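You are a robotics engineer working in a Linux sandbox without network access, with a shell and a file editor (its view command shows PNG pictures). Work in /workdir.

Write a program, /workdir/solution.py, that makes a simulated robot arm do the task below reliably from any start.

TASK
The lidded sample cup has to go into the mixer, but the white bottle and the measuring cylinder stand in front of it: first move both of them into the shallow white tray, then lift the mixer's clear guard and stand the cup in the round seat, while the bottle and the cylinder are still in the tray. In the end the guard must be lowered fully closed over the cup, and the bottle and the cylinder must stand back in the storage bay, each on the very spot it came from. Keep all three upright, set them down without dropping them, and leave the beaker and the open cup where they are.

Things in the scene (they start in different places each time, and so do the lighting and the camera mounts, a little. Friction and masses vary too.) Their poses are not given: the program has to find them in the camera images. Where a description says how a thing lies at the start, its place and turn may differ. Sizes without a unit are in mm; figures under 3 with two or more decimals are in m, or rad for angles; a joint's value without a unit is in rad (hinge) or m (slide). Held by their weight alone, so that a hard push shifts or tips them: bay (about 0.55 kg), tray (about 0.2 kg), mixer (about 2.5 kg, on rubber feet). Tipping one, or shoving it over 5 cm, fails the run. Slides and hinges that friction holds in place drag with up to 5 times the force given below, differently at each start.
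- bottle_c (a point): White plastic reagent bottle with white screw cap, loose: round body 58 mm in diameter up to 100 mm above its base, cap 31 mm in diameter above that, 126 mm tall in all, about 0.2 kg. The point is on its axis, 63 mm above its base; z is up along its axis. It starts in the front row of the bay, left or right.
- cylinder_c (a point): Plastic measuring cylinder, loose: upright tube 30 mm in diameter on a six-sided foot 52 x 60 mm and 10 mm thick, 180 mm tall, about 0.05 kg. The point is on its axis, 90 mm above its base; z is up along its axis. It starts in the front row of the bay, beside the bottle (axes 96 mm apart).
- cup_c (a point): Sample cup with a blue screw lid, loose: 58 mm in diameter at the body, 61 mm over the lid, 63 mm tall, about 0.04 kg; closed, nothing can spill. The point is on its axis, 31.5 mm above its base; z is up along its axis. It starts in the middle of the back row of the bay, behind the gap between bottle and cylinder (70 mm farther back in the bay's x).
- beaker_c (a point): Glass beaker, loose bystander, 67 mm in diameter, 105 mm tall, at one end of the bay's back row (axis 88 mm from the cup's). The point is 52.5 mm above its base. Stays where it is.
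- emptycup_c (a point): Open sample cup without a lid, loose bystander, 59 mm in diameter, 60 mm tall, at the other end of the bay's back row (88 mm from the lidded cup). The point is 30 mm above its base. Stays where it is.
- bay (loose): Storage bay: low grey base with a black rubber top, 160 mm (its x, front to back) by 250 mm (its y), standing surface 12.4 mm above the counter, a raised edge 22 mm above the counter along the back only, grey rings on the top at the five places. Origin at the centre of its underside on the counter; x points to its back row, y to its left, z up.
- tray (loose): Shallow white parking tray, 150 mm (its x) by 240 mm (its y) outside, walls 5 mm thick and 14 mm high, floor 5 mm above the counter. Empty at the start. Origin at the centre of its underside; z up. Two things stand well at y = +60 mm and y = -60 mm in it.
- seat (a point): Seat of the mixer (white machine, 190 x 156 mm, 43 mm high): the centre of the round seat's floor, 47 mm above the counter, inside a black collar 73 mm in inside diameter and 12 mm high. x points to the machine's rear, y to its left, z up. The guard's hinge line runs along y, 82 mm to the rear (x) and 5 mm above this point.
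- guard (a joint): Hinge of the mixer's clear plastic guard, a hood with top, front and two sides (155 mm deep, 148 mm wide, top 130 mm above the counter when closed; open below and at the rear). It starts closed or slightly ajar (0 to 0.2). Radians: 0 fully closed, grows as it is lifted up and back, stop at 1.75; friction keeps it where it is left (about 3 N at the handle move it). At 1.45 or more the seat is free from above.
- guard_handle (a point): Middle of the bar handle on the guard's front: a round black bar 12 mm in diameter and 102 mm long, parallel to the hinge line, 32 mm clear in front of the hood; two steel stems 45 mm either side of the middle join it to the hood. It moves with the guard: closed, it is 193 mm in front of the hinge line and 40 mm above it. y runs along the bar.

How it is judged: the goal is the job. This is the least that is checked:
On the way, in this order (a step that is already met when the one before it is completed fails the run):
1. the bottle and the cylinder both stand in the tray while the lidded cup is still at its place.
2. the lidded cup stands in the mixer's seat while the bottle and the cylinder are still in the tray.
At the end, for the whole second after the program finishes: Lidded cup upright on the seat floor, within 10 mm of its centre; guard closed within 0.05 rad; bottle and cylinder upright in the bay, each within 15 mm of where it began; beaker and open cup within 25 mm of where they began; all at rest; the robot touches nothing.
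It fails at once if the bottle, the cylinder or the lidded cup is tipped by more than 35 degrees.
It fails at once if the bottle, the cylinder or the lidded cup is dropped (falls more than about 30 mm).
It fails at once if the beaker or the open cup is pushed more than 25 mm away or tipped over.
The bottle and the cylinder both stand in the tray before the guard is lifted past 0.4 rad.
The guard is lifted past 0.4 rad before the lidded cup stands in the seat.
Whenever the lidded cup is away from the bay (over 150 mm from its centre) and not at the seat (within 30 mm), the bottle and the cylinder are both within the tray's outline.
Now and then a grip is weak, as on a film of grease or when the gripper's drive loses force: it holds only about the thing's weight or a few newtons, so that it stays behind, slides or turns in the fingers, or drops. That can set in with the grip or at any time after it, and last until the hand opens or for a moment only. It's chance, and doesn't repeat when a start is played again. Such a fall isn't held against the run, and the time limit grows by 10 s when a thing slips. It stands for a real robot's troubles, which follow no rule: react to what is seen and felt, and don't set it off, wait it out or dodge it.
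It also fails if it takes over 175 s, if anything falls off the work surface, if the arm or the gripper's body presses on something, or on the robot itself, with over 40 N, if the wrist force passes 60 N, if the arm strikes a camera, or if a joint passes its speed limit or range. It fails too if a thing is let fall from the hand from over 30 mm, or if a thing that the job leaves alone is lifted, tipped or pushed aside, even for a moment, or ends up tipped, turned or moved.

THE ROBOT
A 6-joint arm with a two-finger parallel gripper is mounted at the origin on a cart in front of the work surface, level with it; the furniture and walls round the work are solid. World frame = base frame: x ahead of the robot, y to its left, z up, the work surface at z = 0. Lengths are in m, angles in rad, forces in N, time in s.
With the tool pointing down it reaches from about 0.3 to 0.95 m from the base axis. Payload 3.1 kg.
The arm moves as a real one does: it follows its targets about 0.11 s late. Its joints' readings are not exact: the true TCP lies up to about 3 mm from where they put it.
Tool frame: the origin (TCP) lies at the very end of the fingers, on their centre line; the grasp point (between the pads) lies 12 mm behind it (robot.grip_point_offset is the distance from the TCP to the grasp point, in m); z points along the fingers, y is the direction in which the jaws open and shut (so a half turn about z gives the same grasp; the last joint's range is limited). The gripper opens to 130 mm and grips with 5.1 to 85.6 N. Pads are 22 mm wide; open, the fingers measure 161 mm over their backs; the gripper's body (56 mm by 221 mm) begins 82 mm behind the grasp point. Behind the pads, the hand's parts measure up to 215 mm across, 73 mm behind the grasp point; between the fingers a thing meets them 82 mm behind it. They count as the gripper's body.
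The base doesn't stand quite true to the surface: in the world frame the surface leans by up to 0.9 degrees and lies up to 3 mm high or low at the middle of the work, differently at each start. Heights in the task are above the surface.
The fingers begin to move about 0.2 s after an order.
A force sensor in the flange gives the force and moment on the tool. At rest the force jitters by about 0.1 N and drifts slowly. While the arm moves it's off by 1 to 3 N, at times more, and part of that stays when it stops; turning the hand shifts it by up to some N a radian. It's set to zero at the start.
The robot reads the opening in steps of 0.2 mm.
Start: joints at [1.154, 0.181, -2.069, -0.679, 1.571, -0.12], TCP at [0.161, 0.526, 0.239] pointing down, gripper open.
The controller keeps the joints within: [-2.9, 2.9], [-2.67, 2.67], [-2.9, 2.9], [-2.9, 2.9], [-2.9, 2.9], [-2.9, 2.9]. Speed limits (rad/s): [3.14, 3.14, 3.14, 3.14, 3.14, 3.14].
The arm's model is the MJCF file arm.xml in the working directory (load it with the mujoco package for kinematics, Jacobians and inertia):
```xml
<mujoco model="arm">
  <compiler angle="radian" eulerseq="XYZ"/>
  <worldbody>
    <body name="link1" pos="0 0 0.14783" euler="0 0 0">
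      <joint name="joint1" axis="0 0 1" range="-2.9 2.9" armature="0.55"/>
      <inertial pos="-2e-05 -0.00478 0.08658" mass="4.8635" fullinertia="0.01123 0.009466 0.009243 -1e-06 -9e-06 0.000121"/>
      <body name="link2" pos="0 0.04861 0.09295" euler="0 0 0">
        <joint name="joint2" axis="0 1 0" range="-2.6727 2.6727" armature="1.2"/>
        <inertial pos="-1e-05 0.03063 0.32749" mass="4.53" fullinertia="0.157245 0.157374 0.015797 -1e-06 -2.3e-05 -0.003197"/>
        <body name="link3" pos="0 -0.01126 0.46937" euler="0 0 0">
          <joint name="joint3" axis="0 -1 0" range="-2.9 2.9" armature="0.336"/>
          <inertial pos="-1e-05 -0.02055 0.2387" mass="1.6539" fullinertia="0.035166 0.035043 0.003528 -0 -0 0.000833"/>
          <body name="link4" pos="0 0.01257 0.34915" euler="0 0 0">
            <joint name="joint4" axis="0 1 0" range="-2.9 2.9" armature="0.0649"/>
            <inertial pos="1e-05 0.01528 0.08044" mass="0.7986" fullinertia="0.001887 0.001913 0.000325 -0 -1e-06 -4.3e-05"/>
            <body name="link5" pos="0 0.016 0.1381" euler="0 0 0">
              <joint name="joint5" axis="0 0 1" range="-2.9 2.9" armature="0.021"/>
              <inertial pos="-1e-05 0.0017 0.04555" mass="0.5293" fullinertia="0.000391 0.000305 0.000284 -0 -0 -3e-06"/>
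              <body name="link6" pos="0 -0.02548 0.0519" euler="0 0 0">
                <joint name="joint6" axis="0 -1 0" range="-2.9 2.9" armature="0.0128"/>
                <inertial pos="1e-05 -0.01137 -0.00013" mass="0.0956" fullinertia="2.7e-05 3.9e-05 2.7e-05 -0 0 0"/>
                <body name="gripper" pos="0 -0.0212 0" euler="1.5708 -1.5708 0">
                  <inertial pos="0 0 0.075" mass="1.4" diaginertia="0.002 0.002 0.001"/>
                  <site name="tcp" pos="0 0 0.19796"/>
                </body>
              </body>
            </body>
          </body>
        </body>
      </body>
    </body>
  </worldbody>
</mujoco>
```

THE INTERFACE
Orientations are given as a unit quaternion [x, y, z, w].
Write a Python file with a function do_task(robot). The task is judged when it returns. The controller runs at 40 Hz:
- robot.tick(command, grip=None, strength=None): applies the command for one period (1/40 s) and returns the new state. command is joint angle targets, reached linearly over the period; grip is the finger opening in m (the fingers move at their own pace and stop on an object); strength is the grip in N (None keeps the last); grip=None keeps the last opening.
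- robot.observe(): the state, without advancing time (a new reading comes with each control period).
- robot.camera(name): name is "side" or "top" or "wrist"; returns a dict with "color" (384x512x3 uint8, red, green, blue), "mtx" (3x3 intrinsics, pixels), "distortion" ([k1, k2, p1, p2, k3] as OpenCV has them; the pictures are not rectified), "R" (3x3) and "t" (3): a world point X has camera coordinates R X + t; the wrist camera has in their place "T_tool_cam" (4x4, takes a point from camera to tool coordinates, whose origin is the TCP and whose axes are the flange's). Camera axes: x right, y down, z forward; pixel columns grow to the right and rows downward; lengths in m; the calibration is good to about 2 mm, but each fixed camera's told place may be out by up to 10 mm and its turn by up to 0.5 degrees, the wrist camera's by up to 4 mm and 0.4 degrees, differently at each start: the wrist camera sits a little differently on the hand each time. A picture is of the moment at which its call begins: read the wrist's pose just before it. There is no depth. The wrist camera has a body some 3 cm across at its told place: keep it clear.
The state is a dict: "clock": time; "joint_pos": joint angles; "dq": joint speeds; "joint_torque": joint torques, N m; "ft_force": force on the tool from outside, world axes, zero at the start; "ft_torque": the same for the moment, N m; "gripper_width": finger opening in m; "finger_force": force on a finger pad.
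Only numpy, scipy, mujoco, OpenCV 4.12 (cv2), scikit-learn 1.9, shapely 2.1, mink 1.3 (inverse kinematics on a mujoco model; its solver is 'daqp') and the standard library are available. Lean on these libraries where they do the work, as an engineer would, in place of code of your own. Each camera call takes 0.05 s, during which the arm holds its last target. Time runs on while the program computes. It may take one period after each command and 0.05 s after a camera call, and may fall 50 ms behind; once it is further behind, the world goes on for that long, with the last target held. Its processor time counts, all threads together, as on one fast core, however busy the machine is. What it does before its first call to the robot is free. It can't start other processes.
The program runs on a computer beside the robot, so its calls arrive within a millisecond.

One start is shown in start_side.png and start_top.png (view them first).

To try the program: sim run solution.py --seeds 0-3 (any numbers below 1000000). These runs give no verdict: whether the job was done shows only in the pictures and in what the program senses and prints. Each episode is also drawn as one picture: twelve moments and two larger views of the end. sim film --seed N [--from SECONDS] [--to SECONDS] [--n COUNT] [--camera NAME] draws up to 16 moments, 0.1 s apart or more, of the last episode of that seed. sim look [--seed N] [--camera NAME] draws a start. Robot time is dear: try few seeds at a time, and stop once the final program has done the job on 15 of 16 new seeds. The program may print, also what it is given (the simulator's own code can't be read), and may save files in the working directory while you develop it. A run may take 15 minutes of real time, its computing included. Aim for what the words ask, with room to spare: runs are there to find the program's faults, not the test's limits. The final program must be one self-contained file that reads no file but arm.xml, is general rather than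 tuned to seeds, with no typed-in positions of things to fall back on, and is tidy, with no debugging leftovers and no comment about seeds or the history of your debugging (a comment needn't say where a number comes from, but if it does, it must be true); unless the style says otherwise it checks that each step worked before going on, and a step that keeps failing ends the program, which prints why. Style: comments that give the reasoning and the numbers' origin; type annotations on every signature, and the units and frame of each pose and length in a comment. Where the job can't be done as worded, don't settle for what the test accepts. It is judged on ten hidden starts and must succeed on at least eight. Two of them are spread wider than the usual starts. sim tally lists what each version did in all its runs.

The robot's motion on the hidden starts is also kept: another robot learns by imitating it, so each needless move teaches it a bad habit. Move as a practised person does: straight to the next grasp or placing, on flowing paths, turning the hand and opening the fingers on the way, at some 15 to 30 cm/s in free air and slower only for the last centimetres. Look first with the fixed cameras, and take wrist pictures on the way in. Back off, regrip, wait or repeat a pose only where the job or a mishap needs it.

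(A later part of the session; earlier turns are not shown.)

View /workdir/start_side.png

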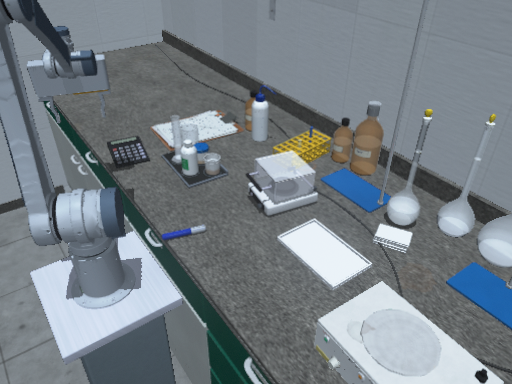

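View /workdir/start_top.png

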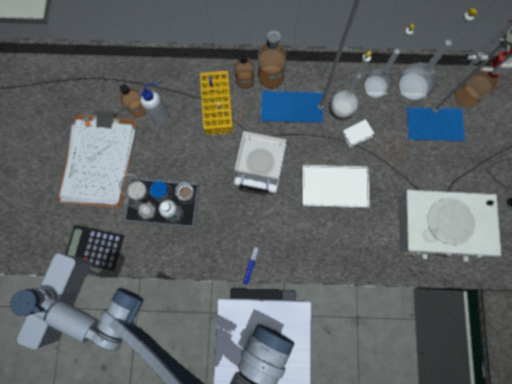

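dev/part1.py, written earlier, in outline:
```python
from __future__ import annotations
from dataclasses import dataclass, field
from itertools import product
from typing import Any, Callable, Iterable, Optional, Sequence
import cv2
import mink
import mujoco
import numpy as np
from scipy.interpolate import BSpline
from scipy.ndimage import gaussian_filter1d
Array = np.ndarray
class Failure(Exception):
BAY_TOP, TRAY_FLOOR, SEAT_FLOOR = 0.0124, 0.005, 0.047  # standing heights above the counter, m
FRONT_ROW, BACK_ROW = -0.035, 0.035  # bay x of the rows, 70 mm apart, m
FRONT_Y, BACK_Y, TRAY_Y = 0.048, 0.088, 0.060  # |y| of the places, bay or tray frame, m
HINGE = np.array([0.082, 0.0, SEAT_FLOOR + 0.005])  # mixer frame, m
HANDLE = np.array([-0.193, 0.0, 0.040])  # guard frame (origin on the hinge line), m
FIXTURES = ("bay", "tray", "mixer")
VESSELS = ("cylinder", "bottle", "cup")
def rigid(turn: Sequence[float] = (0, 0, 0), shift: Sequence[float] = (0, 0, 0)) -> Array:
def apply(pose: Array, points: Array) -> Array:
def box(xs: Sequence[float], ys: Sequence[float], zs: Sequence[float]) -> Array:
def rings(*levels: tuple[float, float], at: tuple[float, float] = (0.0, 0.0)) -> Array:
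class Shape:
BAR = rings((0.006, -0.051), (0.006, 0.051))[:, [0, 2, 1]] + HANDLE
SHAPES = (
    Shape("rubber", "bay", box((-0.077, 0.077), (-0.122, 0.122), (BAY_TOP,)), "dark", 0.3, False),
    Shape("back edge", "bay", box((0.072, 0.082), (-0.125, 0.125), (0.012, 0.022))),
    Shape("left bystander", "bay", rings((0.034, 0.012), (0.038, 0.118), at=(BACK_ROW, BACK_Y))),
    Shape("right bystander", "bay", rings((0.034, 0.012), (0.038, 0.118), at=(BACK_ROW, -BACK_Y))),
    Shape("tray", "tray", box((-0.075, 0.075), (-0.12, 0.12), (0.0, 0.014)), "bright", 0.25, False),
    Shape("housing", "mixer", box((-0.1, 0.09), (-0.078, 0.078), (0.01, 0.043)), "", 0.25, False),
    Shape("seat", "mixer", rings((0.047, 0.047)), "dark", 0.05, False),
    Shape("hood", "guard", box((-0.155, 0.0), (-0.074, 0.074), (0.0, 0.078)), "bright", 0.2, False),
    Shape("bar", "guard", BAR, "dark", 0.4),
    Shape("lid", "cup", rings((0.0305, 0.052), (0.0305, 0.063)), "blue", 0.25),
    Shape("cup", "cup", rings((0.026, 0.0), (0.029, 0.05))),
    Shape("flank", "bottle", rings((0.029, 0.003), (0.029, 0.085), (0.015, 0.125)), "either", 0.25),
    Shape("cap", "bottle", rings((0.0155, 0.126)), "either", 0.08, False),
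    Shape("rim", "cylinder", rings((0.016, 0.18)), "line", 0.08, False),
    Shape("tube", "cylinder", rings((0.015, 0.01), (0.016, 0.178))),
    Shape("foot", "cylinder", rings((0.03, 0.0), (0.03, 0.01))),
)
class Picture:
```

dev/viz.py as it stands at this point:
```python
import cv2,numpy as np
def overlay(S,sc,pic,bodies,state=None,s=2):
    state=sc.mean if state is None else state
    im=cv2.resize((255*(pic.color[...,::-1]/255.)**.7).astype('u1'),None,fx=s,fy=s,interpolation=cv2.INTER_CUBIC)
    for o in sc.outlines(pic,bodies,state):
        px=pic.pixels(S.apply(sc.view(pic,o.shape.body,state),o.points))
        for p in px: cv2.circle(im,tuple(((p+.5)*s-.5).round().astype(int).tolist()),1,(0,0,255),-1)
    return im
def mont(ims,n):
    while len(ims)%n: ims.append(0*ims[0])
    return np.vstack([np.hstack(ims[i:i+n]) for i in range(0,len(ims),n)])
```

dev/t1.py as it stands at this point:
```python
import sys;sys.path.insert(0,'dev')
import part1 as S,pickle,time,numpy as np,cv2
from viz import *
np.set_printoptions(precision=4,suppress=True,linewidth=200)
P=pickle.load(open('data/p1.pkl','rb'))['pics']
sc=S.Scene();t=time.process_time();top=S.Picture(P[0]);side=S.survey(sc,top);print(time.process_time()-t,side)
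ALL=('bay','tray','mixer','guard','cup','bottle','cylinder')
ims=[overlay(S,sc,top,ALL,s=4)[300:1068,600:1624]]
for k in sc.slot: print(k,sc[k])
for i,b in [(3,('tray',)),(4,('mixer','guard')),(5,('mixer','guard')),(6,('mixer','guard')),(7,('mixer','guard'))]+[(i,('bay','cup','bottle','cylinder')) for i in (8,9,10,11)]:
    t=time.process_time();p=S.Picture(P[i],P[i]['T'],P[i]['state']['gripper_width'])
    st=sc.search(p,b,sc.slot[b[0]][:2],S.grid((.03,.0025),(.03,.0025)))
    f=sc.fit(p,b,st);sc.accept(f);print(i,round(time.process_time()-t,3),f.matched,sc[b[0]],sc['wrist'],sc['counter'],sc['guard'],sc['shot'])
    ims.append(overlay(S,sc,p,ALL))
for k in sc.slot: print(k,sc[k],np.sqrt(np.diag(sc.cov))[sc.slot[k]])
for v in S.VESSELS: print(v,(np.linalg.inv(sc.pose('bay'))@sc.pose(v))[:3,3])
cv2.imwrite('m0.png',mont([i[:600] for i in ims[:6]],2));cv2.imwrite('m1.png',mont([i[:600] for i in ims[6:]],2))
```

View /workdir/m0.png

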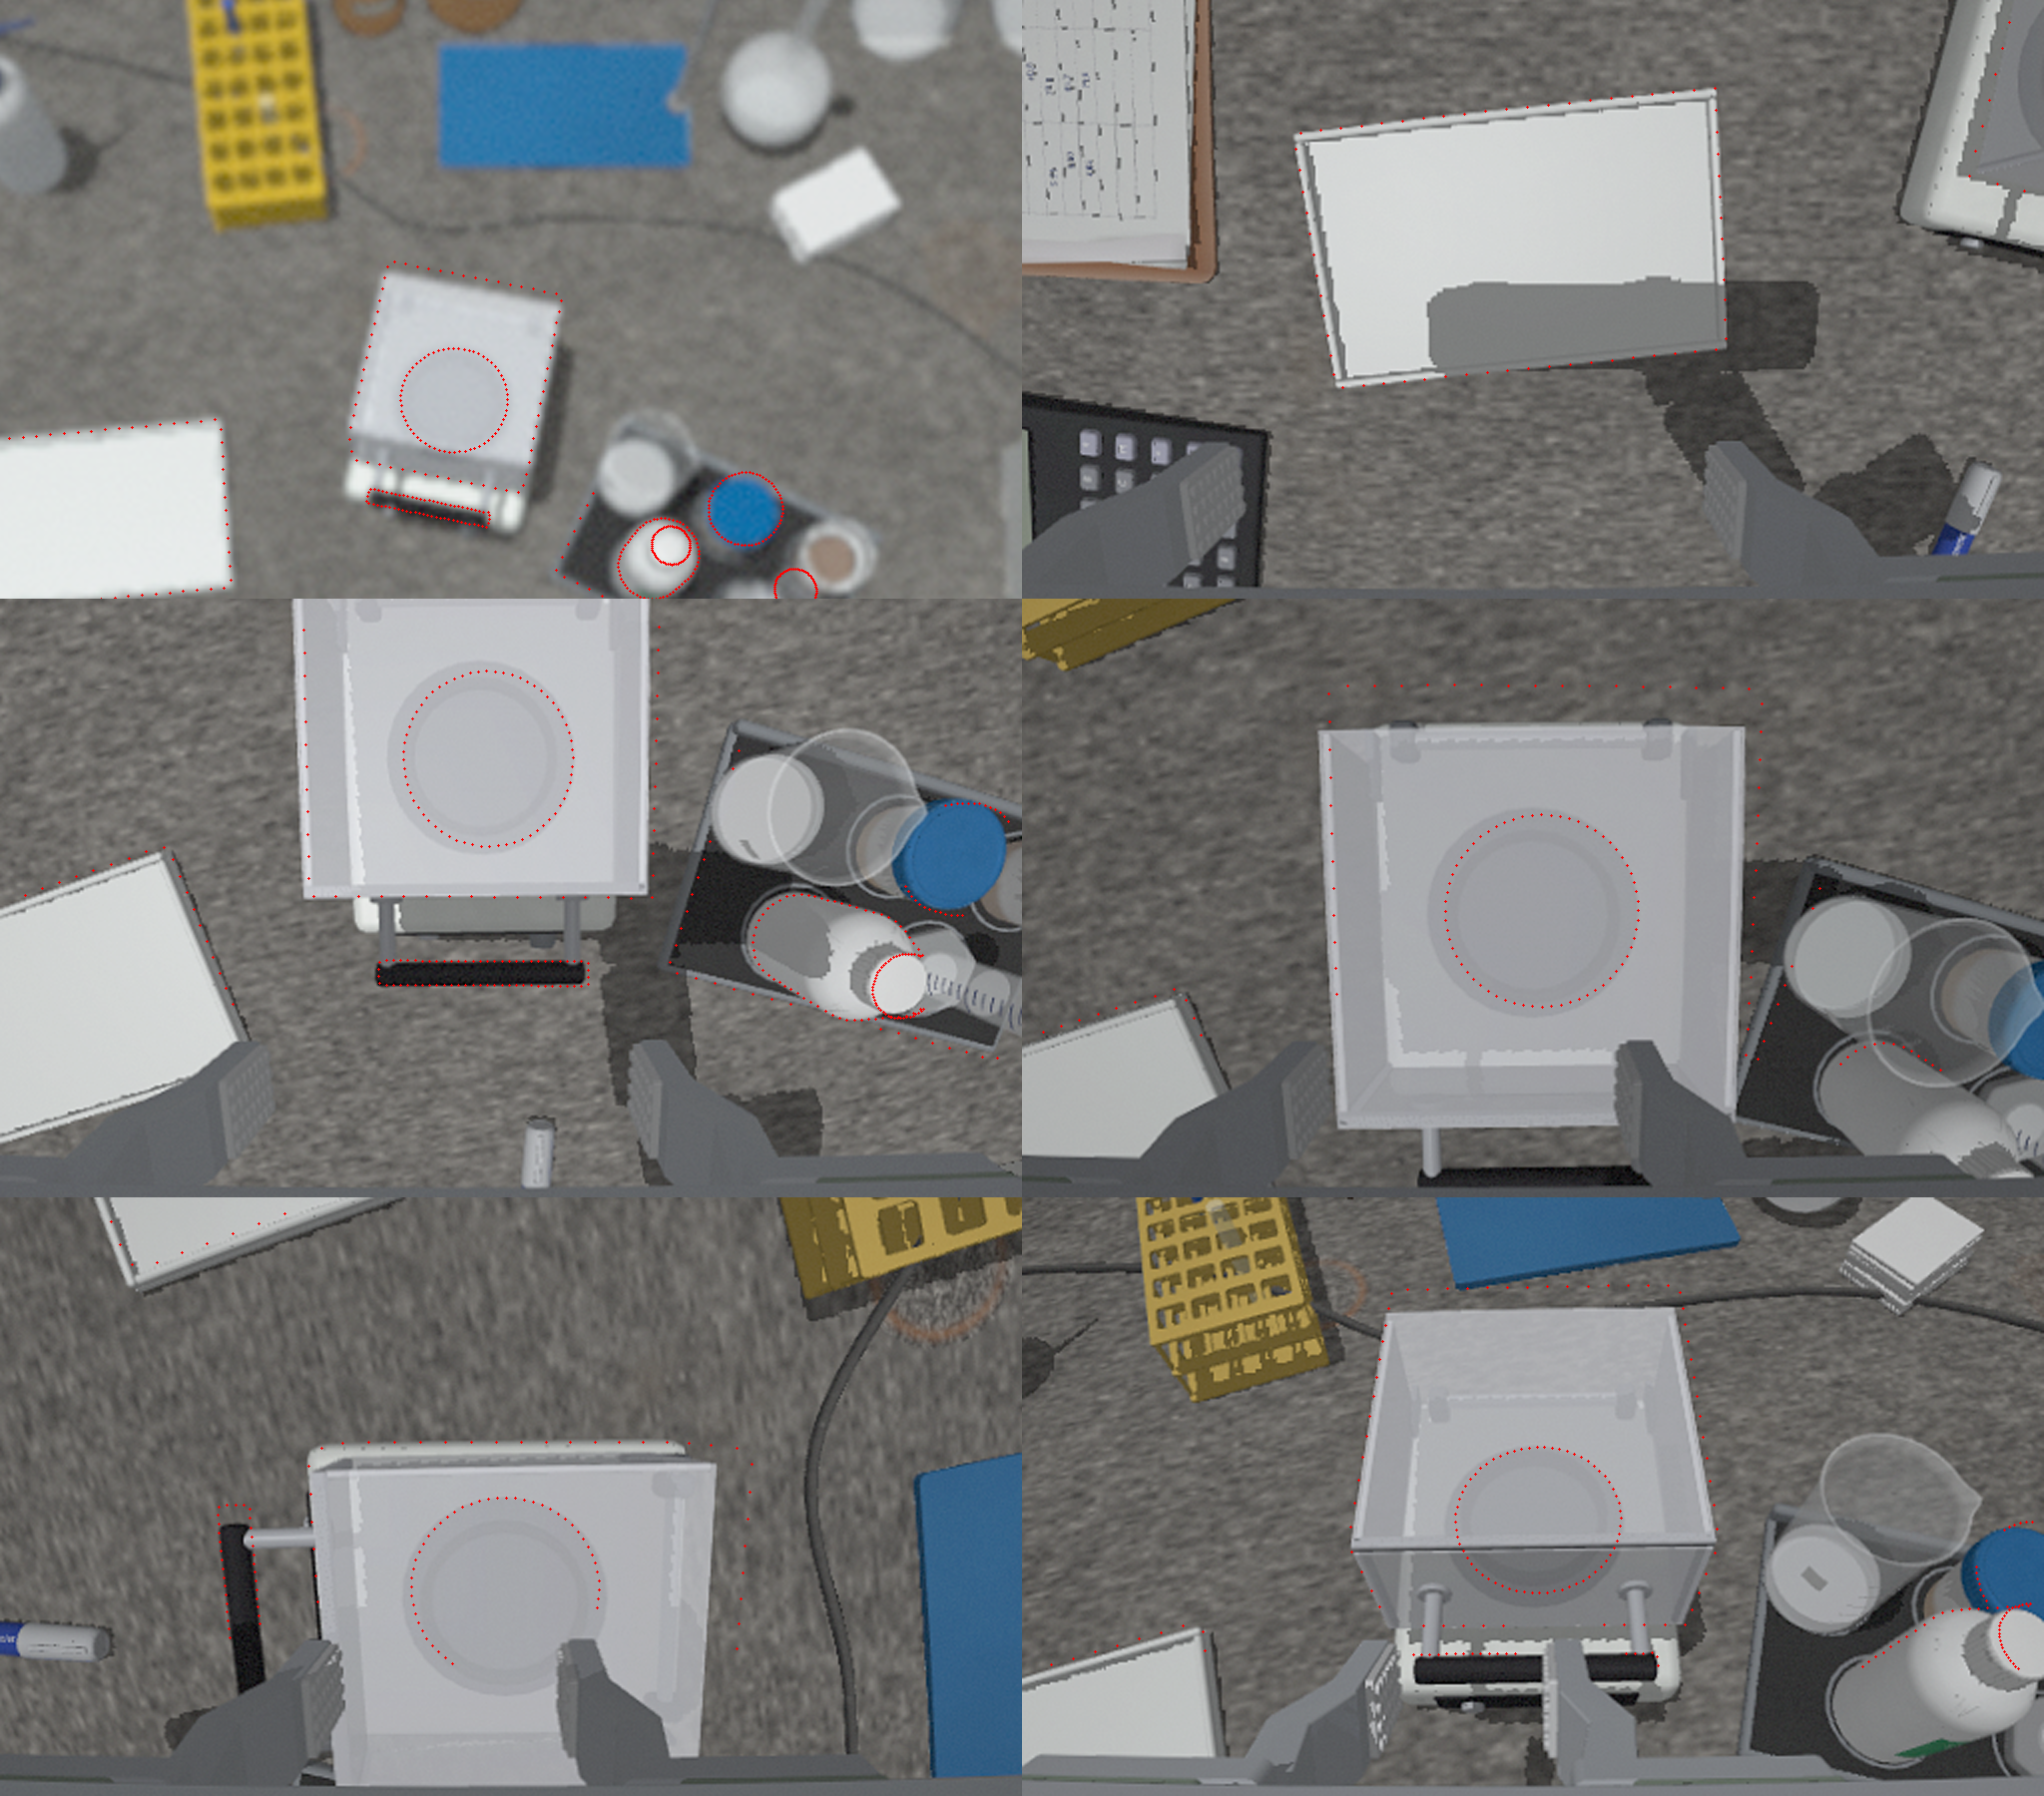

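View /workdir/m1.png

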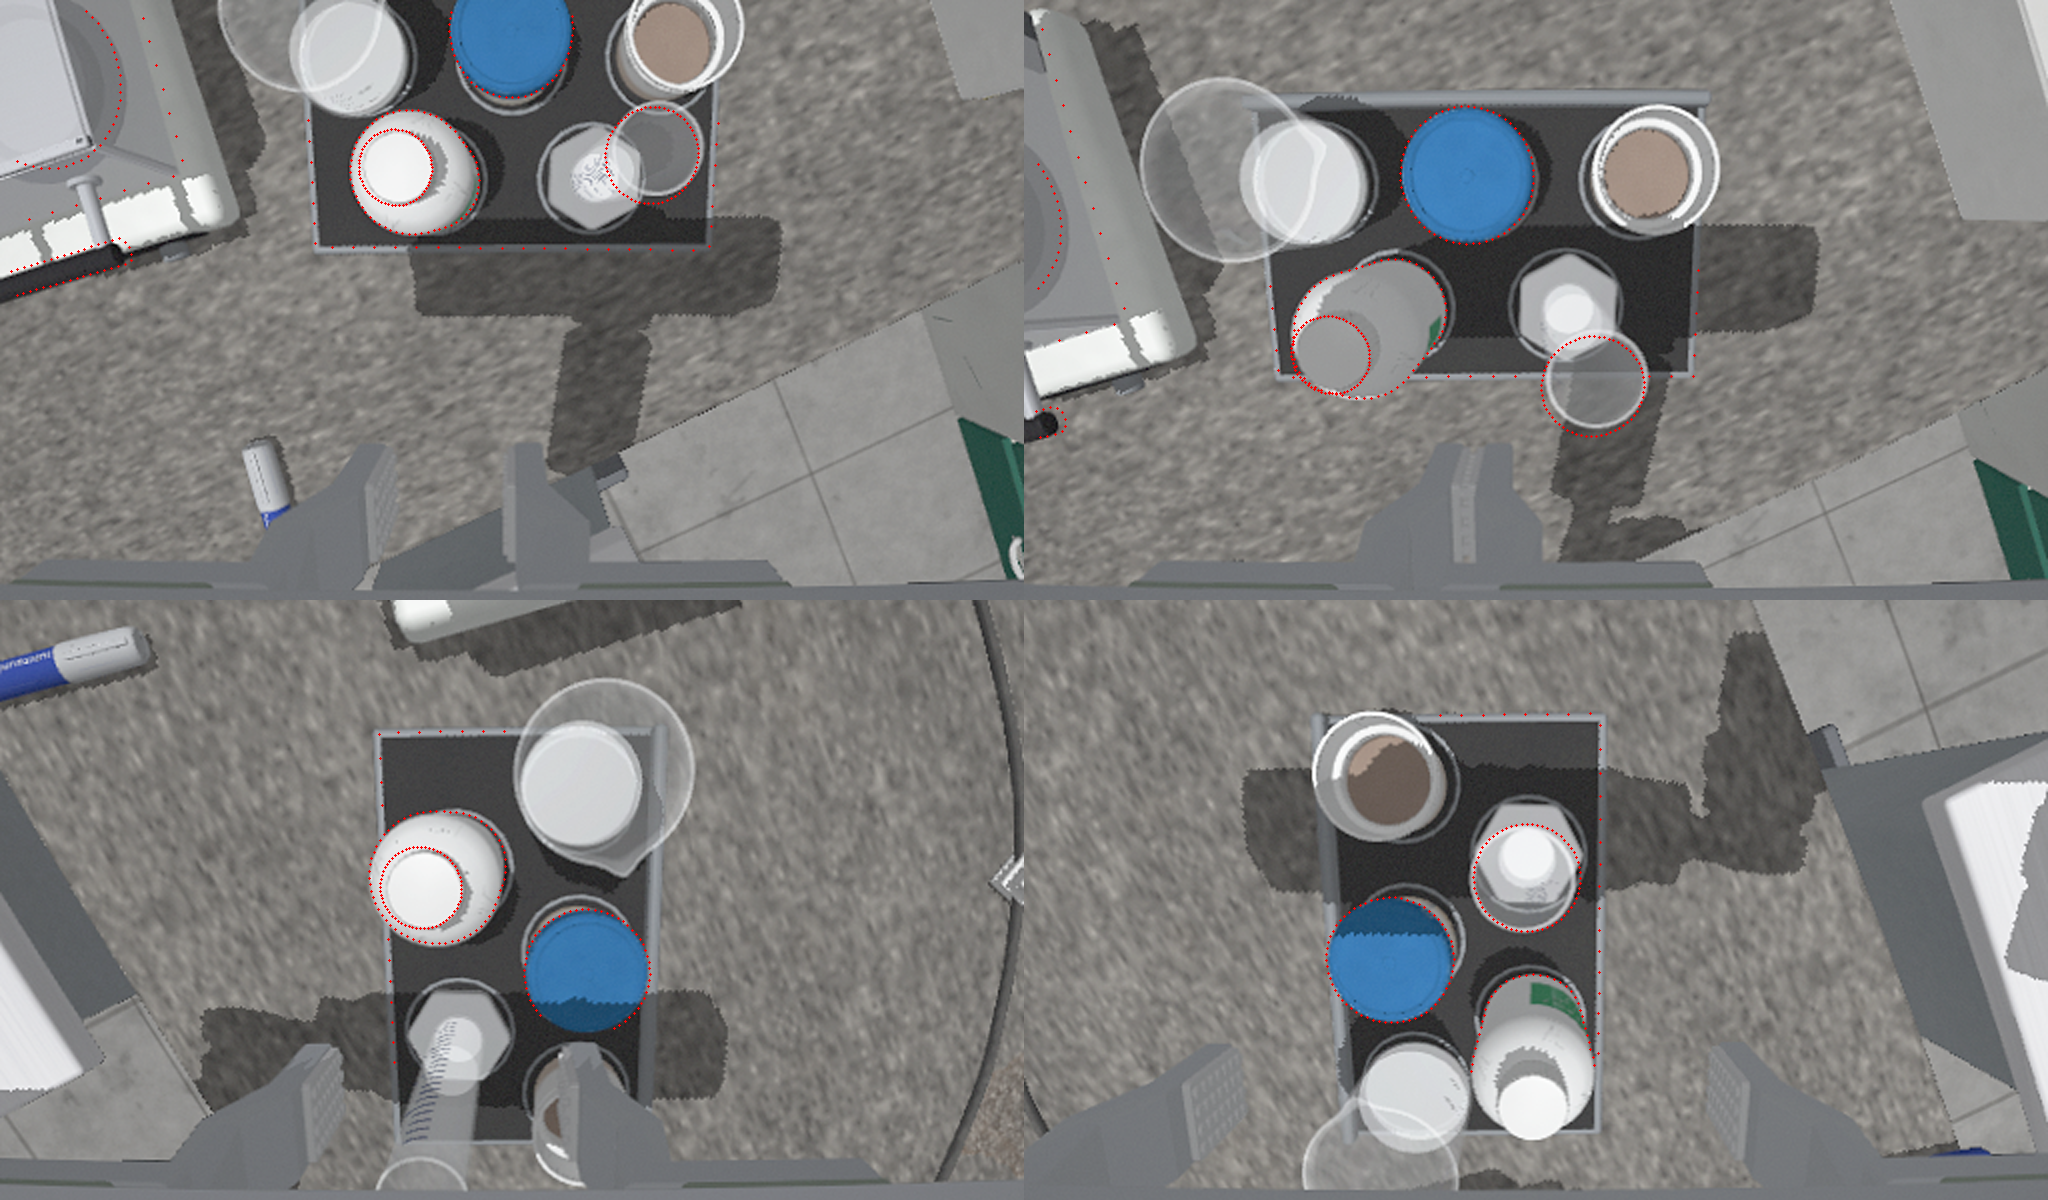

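```bash
cd /workdir; cat > dev/batch.py <<'E'
import sys;sys.path.insert(0,'dev')
import part1 as S,pickle,time,numpy as np,cv2,shapely
from viz import *
from dataclasses import replace
from scipy.optimize import least_squares
np.set_printoptions(precision=4,suppress=True,linewidth=200)
P=pickle.load(open('data/p1.pkl','rb'))['pics']
G=dict(rx=.075,ry=.120,rimr=.0145,rimz=.18,h0=-.155,h1=-.010,hy=.074,hz=.078,hb=0.,sr=.052,sz=.047,lr=.0305,lz=.052,cr=.015,br=.029,bz=.085,tx=.075,ty=.12,bl=.051)
base=S.SHAPES
def shapes(g):
    V={'rubber':S.box((-g['rx'],g['rx']),(-g['ry'],g['ry']),(S.BAY_TOP,)),'rim':S.rings((g['rimr'],g['rimz'])),
     'hood':S.box((g['h0'],g['h1']),(-g['hy'],g['hy']),(g['hb'],g['hz'])),'seat':S.rings((g['sr'],g['sz'])),'lid':S.rings((g['lr'],g['lz']),(g['lr'],.063)),
     'cap':S.rings((g['cr'],.126)),'flank':S.rings((g['br'],.003),(g['br'],g['bz']),(.015,.125)),'tray':S.box((-g['tx'],g['tx']),(-g['ty'],g['ty']),(0,.014)),
     'bar':S.rings((0.006, -g['bl']), (0.006, g['bl']))[:, [0, 2, 1]] + S.HANDLE}
    return tuple(replace(s,vertices=V.get(s.name,s.vertices)) for s in base)
S.SHAPES=shapes(G)
sc=S.Scene();side=S.survey(sc,S.Picture(P[0]))
ALL=('bay','tray','mixer','guard','cup','bottle','cylinder')
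pics=[S.Picture(p,p['T'],p['state']['gripper_width']) for p in P[3:]]
m0,c0=sc.mean.copy(),sc.cov.copy();L=np.linalg.cholesky(np.linalg.inv(c0+np.diag([1e-5 if any(i in sc.slot[v][:2] for v in S.VESSELS) else 0 for i in range(len(m0))]))).T
for p,b in zip(pics,[('tray',)]+[('mixer','guard')]*4+[('bay','cup','bottle','cylinder')]*4):
    st=sc.search(p,b,sc.slot[b[0]][:2],S.grid((.03,.0025),(.03,.0025)));f=sc.fit(p,b,st);sc.accept(f)
n=len(m0);g0=np.array(list(G.values()));x=np.r_[sc.mean,g0,np.zeros(6*len(pics))]
def st_(x,k):
    s=x[:n].copy();s[sc.slot['shot']]=x[n+len(G)+6*k:][:6];return s
for w in (7,5,3,2,2):
    S.SHAPES=shapes(dict(zip(G,x[n:])));obs=[]
    for k,p in enumerate(pics):
        s=st_(x,k)
        for o in sc.outlines(p,ALL,s):
            here=p.pixels(S.apply(sc.view(p,o.shape.body,s),o.points));steps=np.arange(-w,w+.1,.25)
            r=o.strength(p,here[:,None]+o.normals[:,None]*steps[:,None],1.);b=(r*np.exp(-.3*(steps/w)**2)).argmax(1);ok=(r.max(1)>.5)&(b>0)&(b<len(steps)-1)
            if ok.sum()>4: obs.append((k,o.shape.name,(here+o.normals*steps[b][:,None])[ok]))
    def res(x,split=False):
        sh={s.name:s for s in shapes(dict(zip(G,x[n:])))};out=[]
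        for k,nm,e in obs:
            px=pics[k].pixels(S.apply(sc.view(pics[k],sh[nm].body,st_(x,k)),sh[nm].vertices));h=cv2.convexHull(px.astype('f4'),returnPoints=False)[:,0]
            v=sh[nm].vertices[h];m=1 if len(h)>12 else 6;v=(v[:,None]+(np.roll(v,-1,0)-v)[:,None]*(np.arange(m)/m)[:,None]).reshape(-1,3)
            a=pics[k].pixels(S.apply(sc.view(pics[k],sh[nm].body,st_(x,k)),v));d=np.roll(a,-1,0)-a;l=np.linalg.norm(d,axis=1)+1e-9;nn=d[:,::-1]*[1,-1]/l[:,None]
            q=e[:,None]-a;t=np.clip((q*d).sum(-1)/l**2,0,1);j=np.linalg.norm(q-t[...,None]*d,axis=-1).argmin(1)
            out.append((q*nn).sum(-1)[np.arange(len(e)),j])
        if split: return out
        r=np.concatenate(out);r=np.sign(r)*np.sqrt(np.log1p((r/(w*.25))**2))*(w*.25)
        return np.r_[r,L@(x[:n]-m0),(x[n:n+len(G)]-g0)/.003,x[n+len(G):]/np.tile([.0005]*3+[.0003]*3,len(pics))]
    for it in range(3):
        r=res(x);J=np.stack([(res(x+1e-5*e)-r)/1e-5 for e in np.eye(len(x))],1);x=x-np.linalg.lstsq(J,r,rcond=None)[0]
    print(w,{k:round(float(v)*1e3,1) for k,v in zip(G,x[n:])},(res(x)**2).mean())
sc.mean=x[:n]
for k in sc.slot: print(k,sc[k])
print(x[n+len(G):].reshape(-1,6))
print([(k,nm,len(r),round(float(np.median(np.abs(r))),2)) for (k,nm,e),r in zip(obs,res(x,True))])
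for v in S.VESSELS: print(v,(np.linalg.inv(sc.pose('bay'))@sc.pose(v))[:3,3])
ims=[overlay(S,sc,p,ALL,st_(x,k))[:600] for k,p in enumerate(pics)]
cv2.imwrite('m0.png',mont([ims[i] for i in (1,3,4,6,7,8)],2))
E
time OMP_NUM_THREADS=1 python dev/batch.py
```

View /workdir/m0.png

```text
7 {'rx': 73.9, 'ry': 120.1, 'rimr': 15.1, 'rimz': 180.4, 'h0': -154.6, 'h1': -11.3, 'hy': 73.7, 'hz': 77.0, 'hb': 0.6, 'sr': 52.4, 'sz': 42.6, 'lr': 30.2, 'lz': 50.4, 'cr': 14.4, 'br': 29.2, 'bz': 85.9, 'tx': 73.9, 'ty': 118.0, 'bl': 50.8} 0.5450321964121996
5 {'rx': 73.9, 'ry': 120.2, 'rimr': 15.1, 'rimz': 181.1, 'h0': -154.6, 'h1': -11.0, 'hy': 74.0, 'hz': 76.5, 'hb': -1.4, 'sr': 52.4, 'sz': 42.3, 'lr': 30.2, 'lz': 50.9, 'cr': 14.2, 'br': 29.1, 'bz': 87.1, 'tx': 73.9, 'ty': 118.1, 'bl': 50.5} 0.2607181467479152
3 {'rx': 73.9, 'ry': 120.3, 'rimr': 15.1, 'rimz': 181.3, 'h0': -154.6, 'h1': -11.0, 'hy': 74.0, 'hz': 76.6, 'hb': -1.4, 'sr': 52.4, 'sz': 42.5, 'lr': 30.2, 'lz': 50.9, 'cr': 14.1, 'br': 29.1, 'bz': 87.6, 'tx': 74.0, 'ty': 118.2, 'bl': 50.5} 0.14491367734070512
2 {'rx': 73.9, 'ry': 120.3, 'rimr': 15.1, 'rimz': 181.5, 'h0': -154.7, 'h1': -11.1, 'hy': 74.0, 'hz': 76.9, 'hb': -1.1, 'sr': 52.4, 'sz': 42.8, 'lr': 30.3, 'lz': 51.0, 'cr': 14.1, 'br': 29.0, 'bz': 88.0, 'tx': 74.2, 'ty': 118.3, 'bl': 50.4} 0.09338712936219362
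2 {'rx': 73.9, 'ry': 120.4, 'rimr': 15.1, 'rimz': 181.6, 'h0': -154.7, 'h1': -11.1, 'hy': 74.0, 'hz': 76.8, 'hb': -0.7, 'sr': 52.4, 'sz': 42.8, 'lr': 30.3, 'lz': 51.0, 'cr': 14.1, 'br': 29.0, 'bz': 88.0, 'tx': 74.2, 'ty': 118.2, 'bl': 50.5} 0.0938212703188394
wrist [ 0.0017  0.0019  0.0101 -0.0022 -0.0016  0.0006]
top [-0.0016 -0.0001 -0.0026 -0.0005  0.0007 -0.0018]
shot [ 0.  0. -0.  0.  0.  0.]
counter [0.0043 0.0034 0.007 ]
bay [ 0.4377 -0.2125 -0.452  -0.0017]
tray [0.4766 0.3421 0.0934 0.0016]
mixer [ 0.5702  0.019  -0.1978  0.0006]
guard [0.0976]
cylinder [ 0.3851 -0.2409  0.0107  0.    ]
bottle [ 0.4263 -0.1521  0.0107 -0.    ]
cup [ 0.4681 -0.2265  0.0106 -0.    ]
[[-0.0002  0.      0.0001 -0.      0.0002  0.    ]
 [-0.0002  0.0002  0.0001  0.0001  0.0002  0.0002]
 [ 0.0002  0.0001  0.0002  0.0001 -0.0002 -0.    ]
 [ 0.0001  0.0001 -0.      0.0002 -0.0001 -0.    ]
 [-0.0001  0.0002 -0.0001  0.0002  0.     -0.    ]
 [-0.     -0.0002 -0.     -0.0002  0.0001  0.    ]
 [ 0.0001 -0.0003 -0.     -0.0001 -0.0001  0.0001]
 [ 0.0002 -0.      0.     -0.0001 -0.0001 -0.0002]
 [-0.     -0.0001 -0.0001 -0.0002 -0.     -0.0001]]
[(0, 'tray', 63, 0.27), (0, 'seat', 12, 0.43), (1, 'rubber', 22, 0.25), (1, 'tray', 19, 0.74), (1, 'seat', 64, 0.23), (1, 'hood', 42, 0.24), (1, 'bar', 62, 0.24), (1, 'lid', 29, 0.24), (1, 'flank', 55, 0.26), (1, 'cap', 47, 0.25), (2, 'tray', 11, 0.52), (2, 'seat', 64, 0.23), (2, 'hood', 41, 0.21), (2, 'flank', 15, 0.25), (3, 'tray', 12, 0.25), (3, 'seat', 43, 0.24), (3, 'hood', 15, 0.24), (3, 'bar', 27, 0.27), (4, 'tray', 8, 1.01), (4, 'seat', 60, 0.26), (4, 'hood', 49, 0.21), (4, 'bar', 19, 0.18), (4, 'lid', 15, 0.52), (4, 'flank', 21, 0.24), (4, 'cap', 31, 0.24), (5, 'rubber', 32, 0.23), (5, 'seat', 29, 0.24), (5, 'bar', 36, 0.21), (5, 'lid', 39, 0.26), (5, 'flank', 62, 0.13), (5, 'cap', 64, 0.24), (5, 'rim', 62, 0.02), (6, 'rubber', 19, 0.24), (6, 'seat', 19, 0.25), (6, 'bar', 9, 0.23), (6, 'lid', 64, 0.24), (6, 'flank', 58, 0.24), (6, 'cap',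 61, 0.52), (6, 'rim', 61, 0.01), (7, 'rubber', 18, 0.12), (7, 'lid', 52, 0.25), (7, 'flank', 64, 0.23), (7, 'cap', 64, 0.24), (8, 'rubber', 22, 0.21), (8, 'lid', 64, 0.26), (8, 'flank', 33, 0.24), (8, 'rim', 56, 0.21)]
cylinder [-0.0349 -0.0484  0.0124]
bottle [-0.0367  0.0495  0.0124]
cup [0.0334 0.0008 0.0124]

real	0m28.366s
user	0m28.109s
sys	0m0.131s
```

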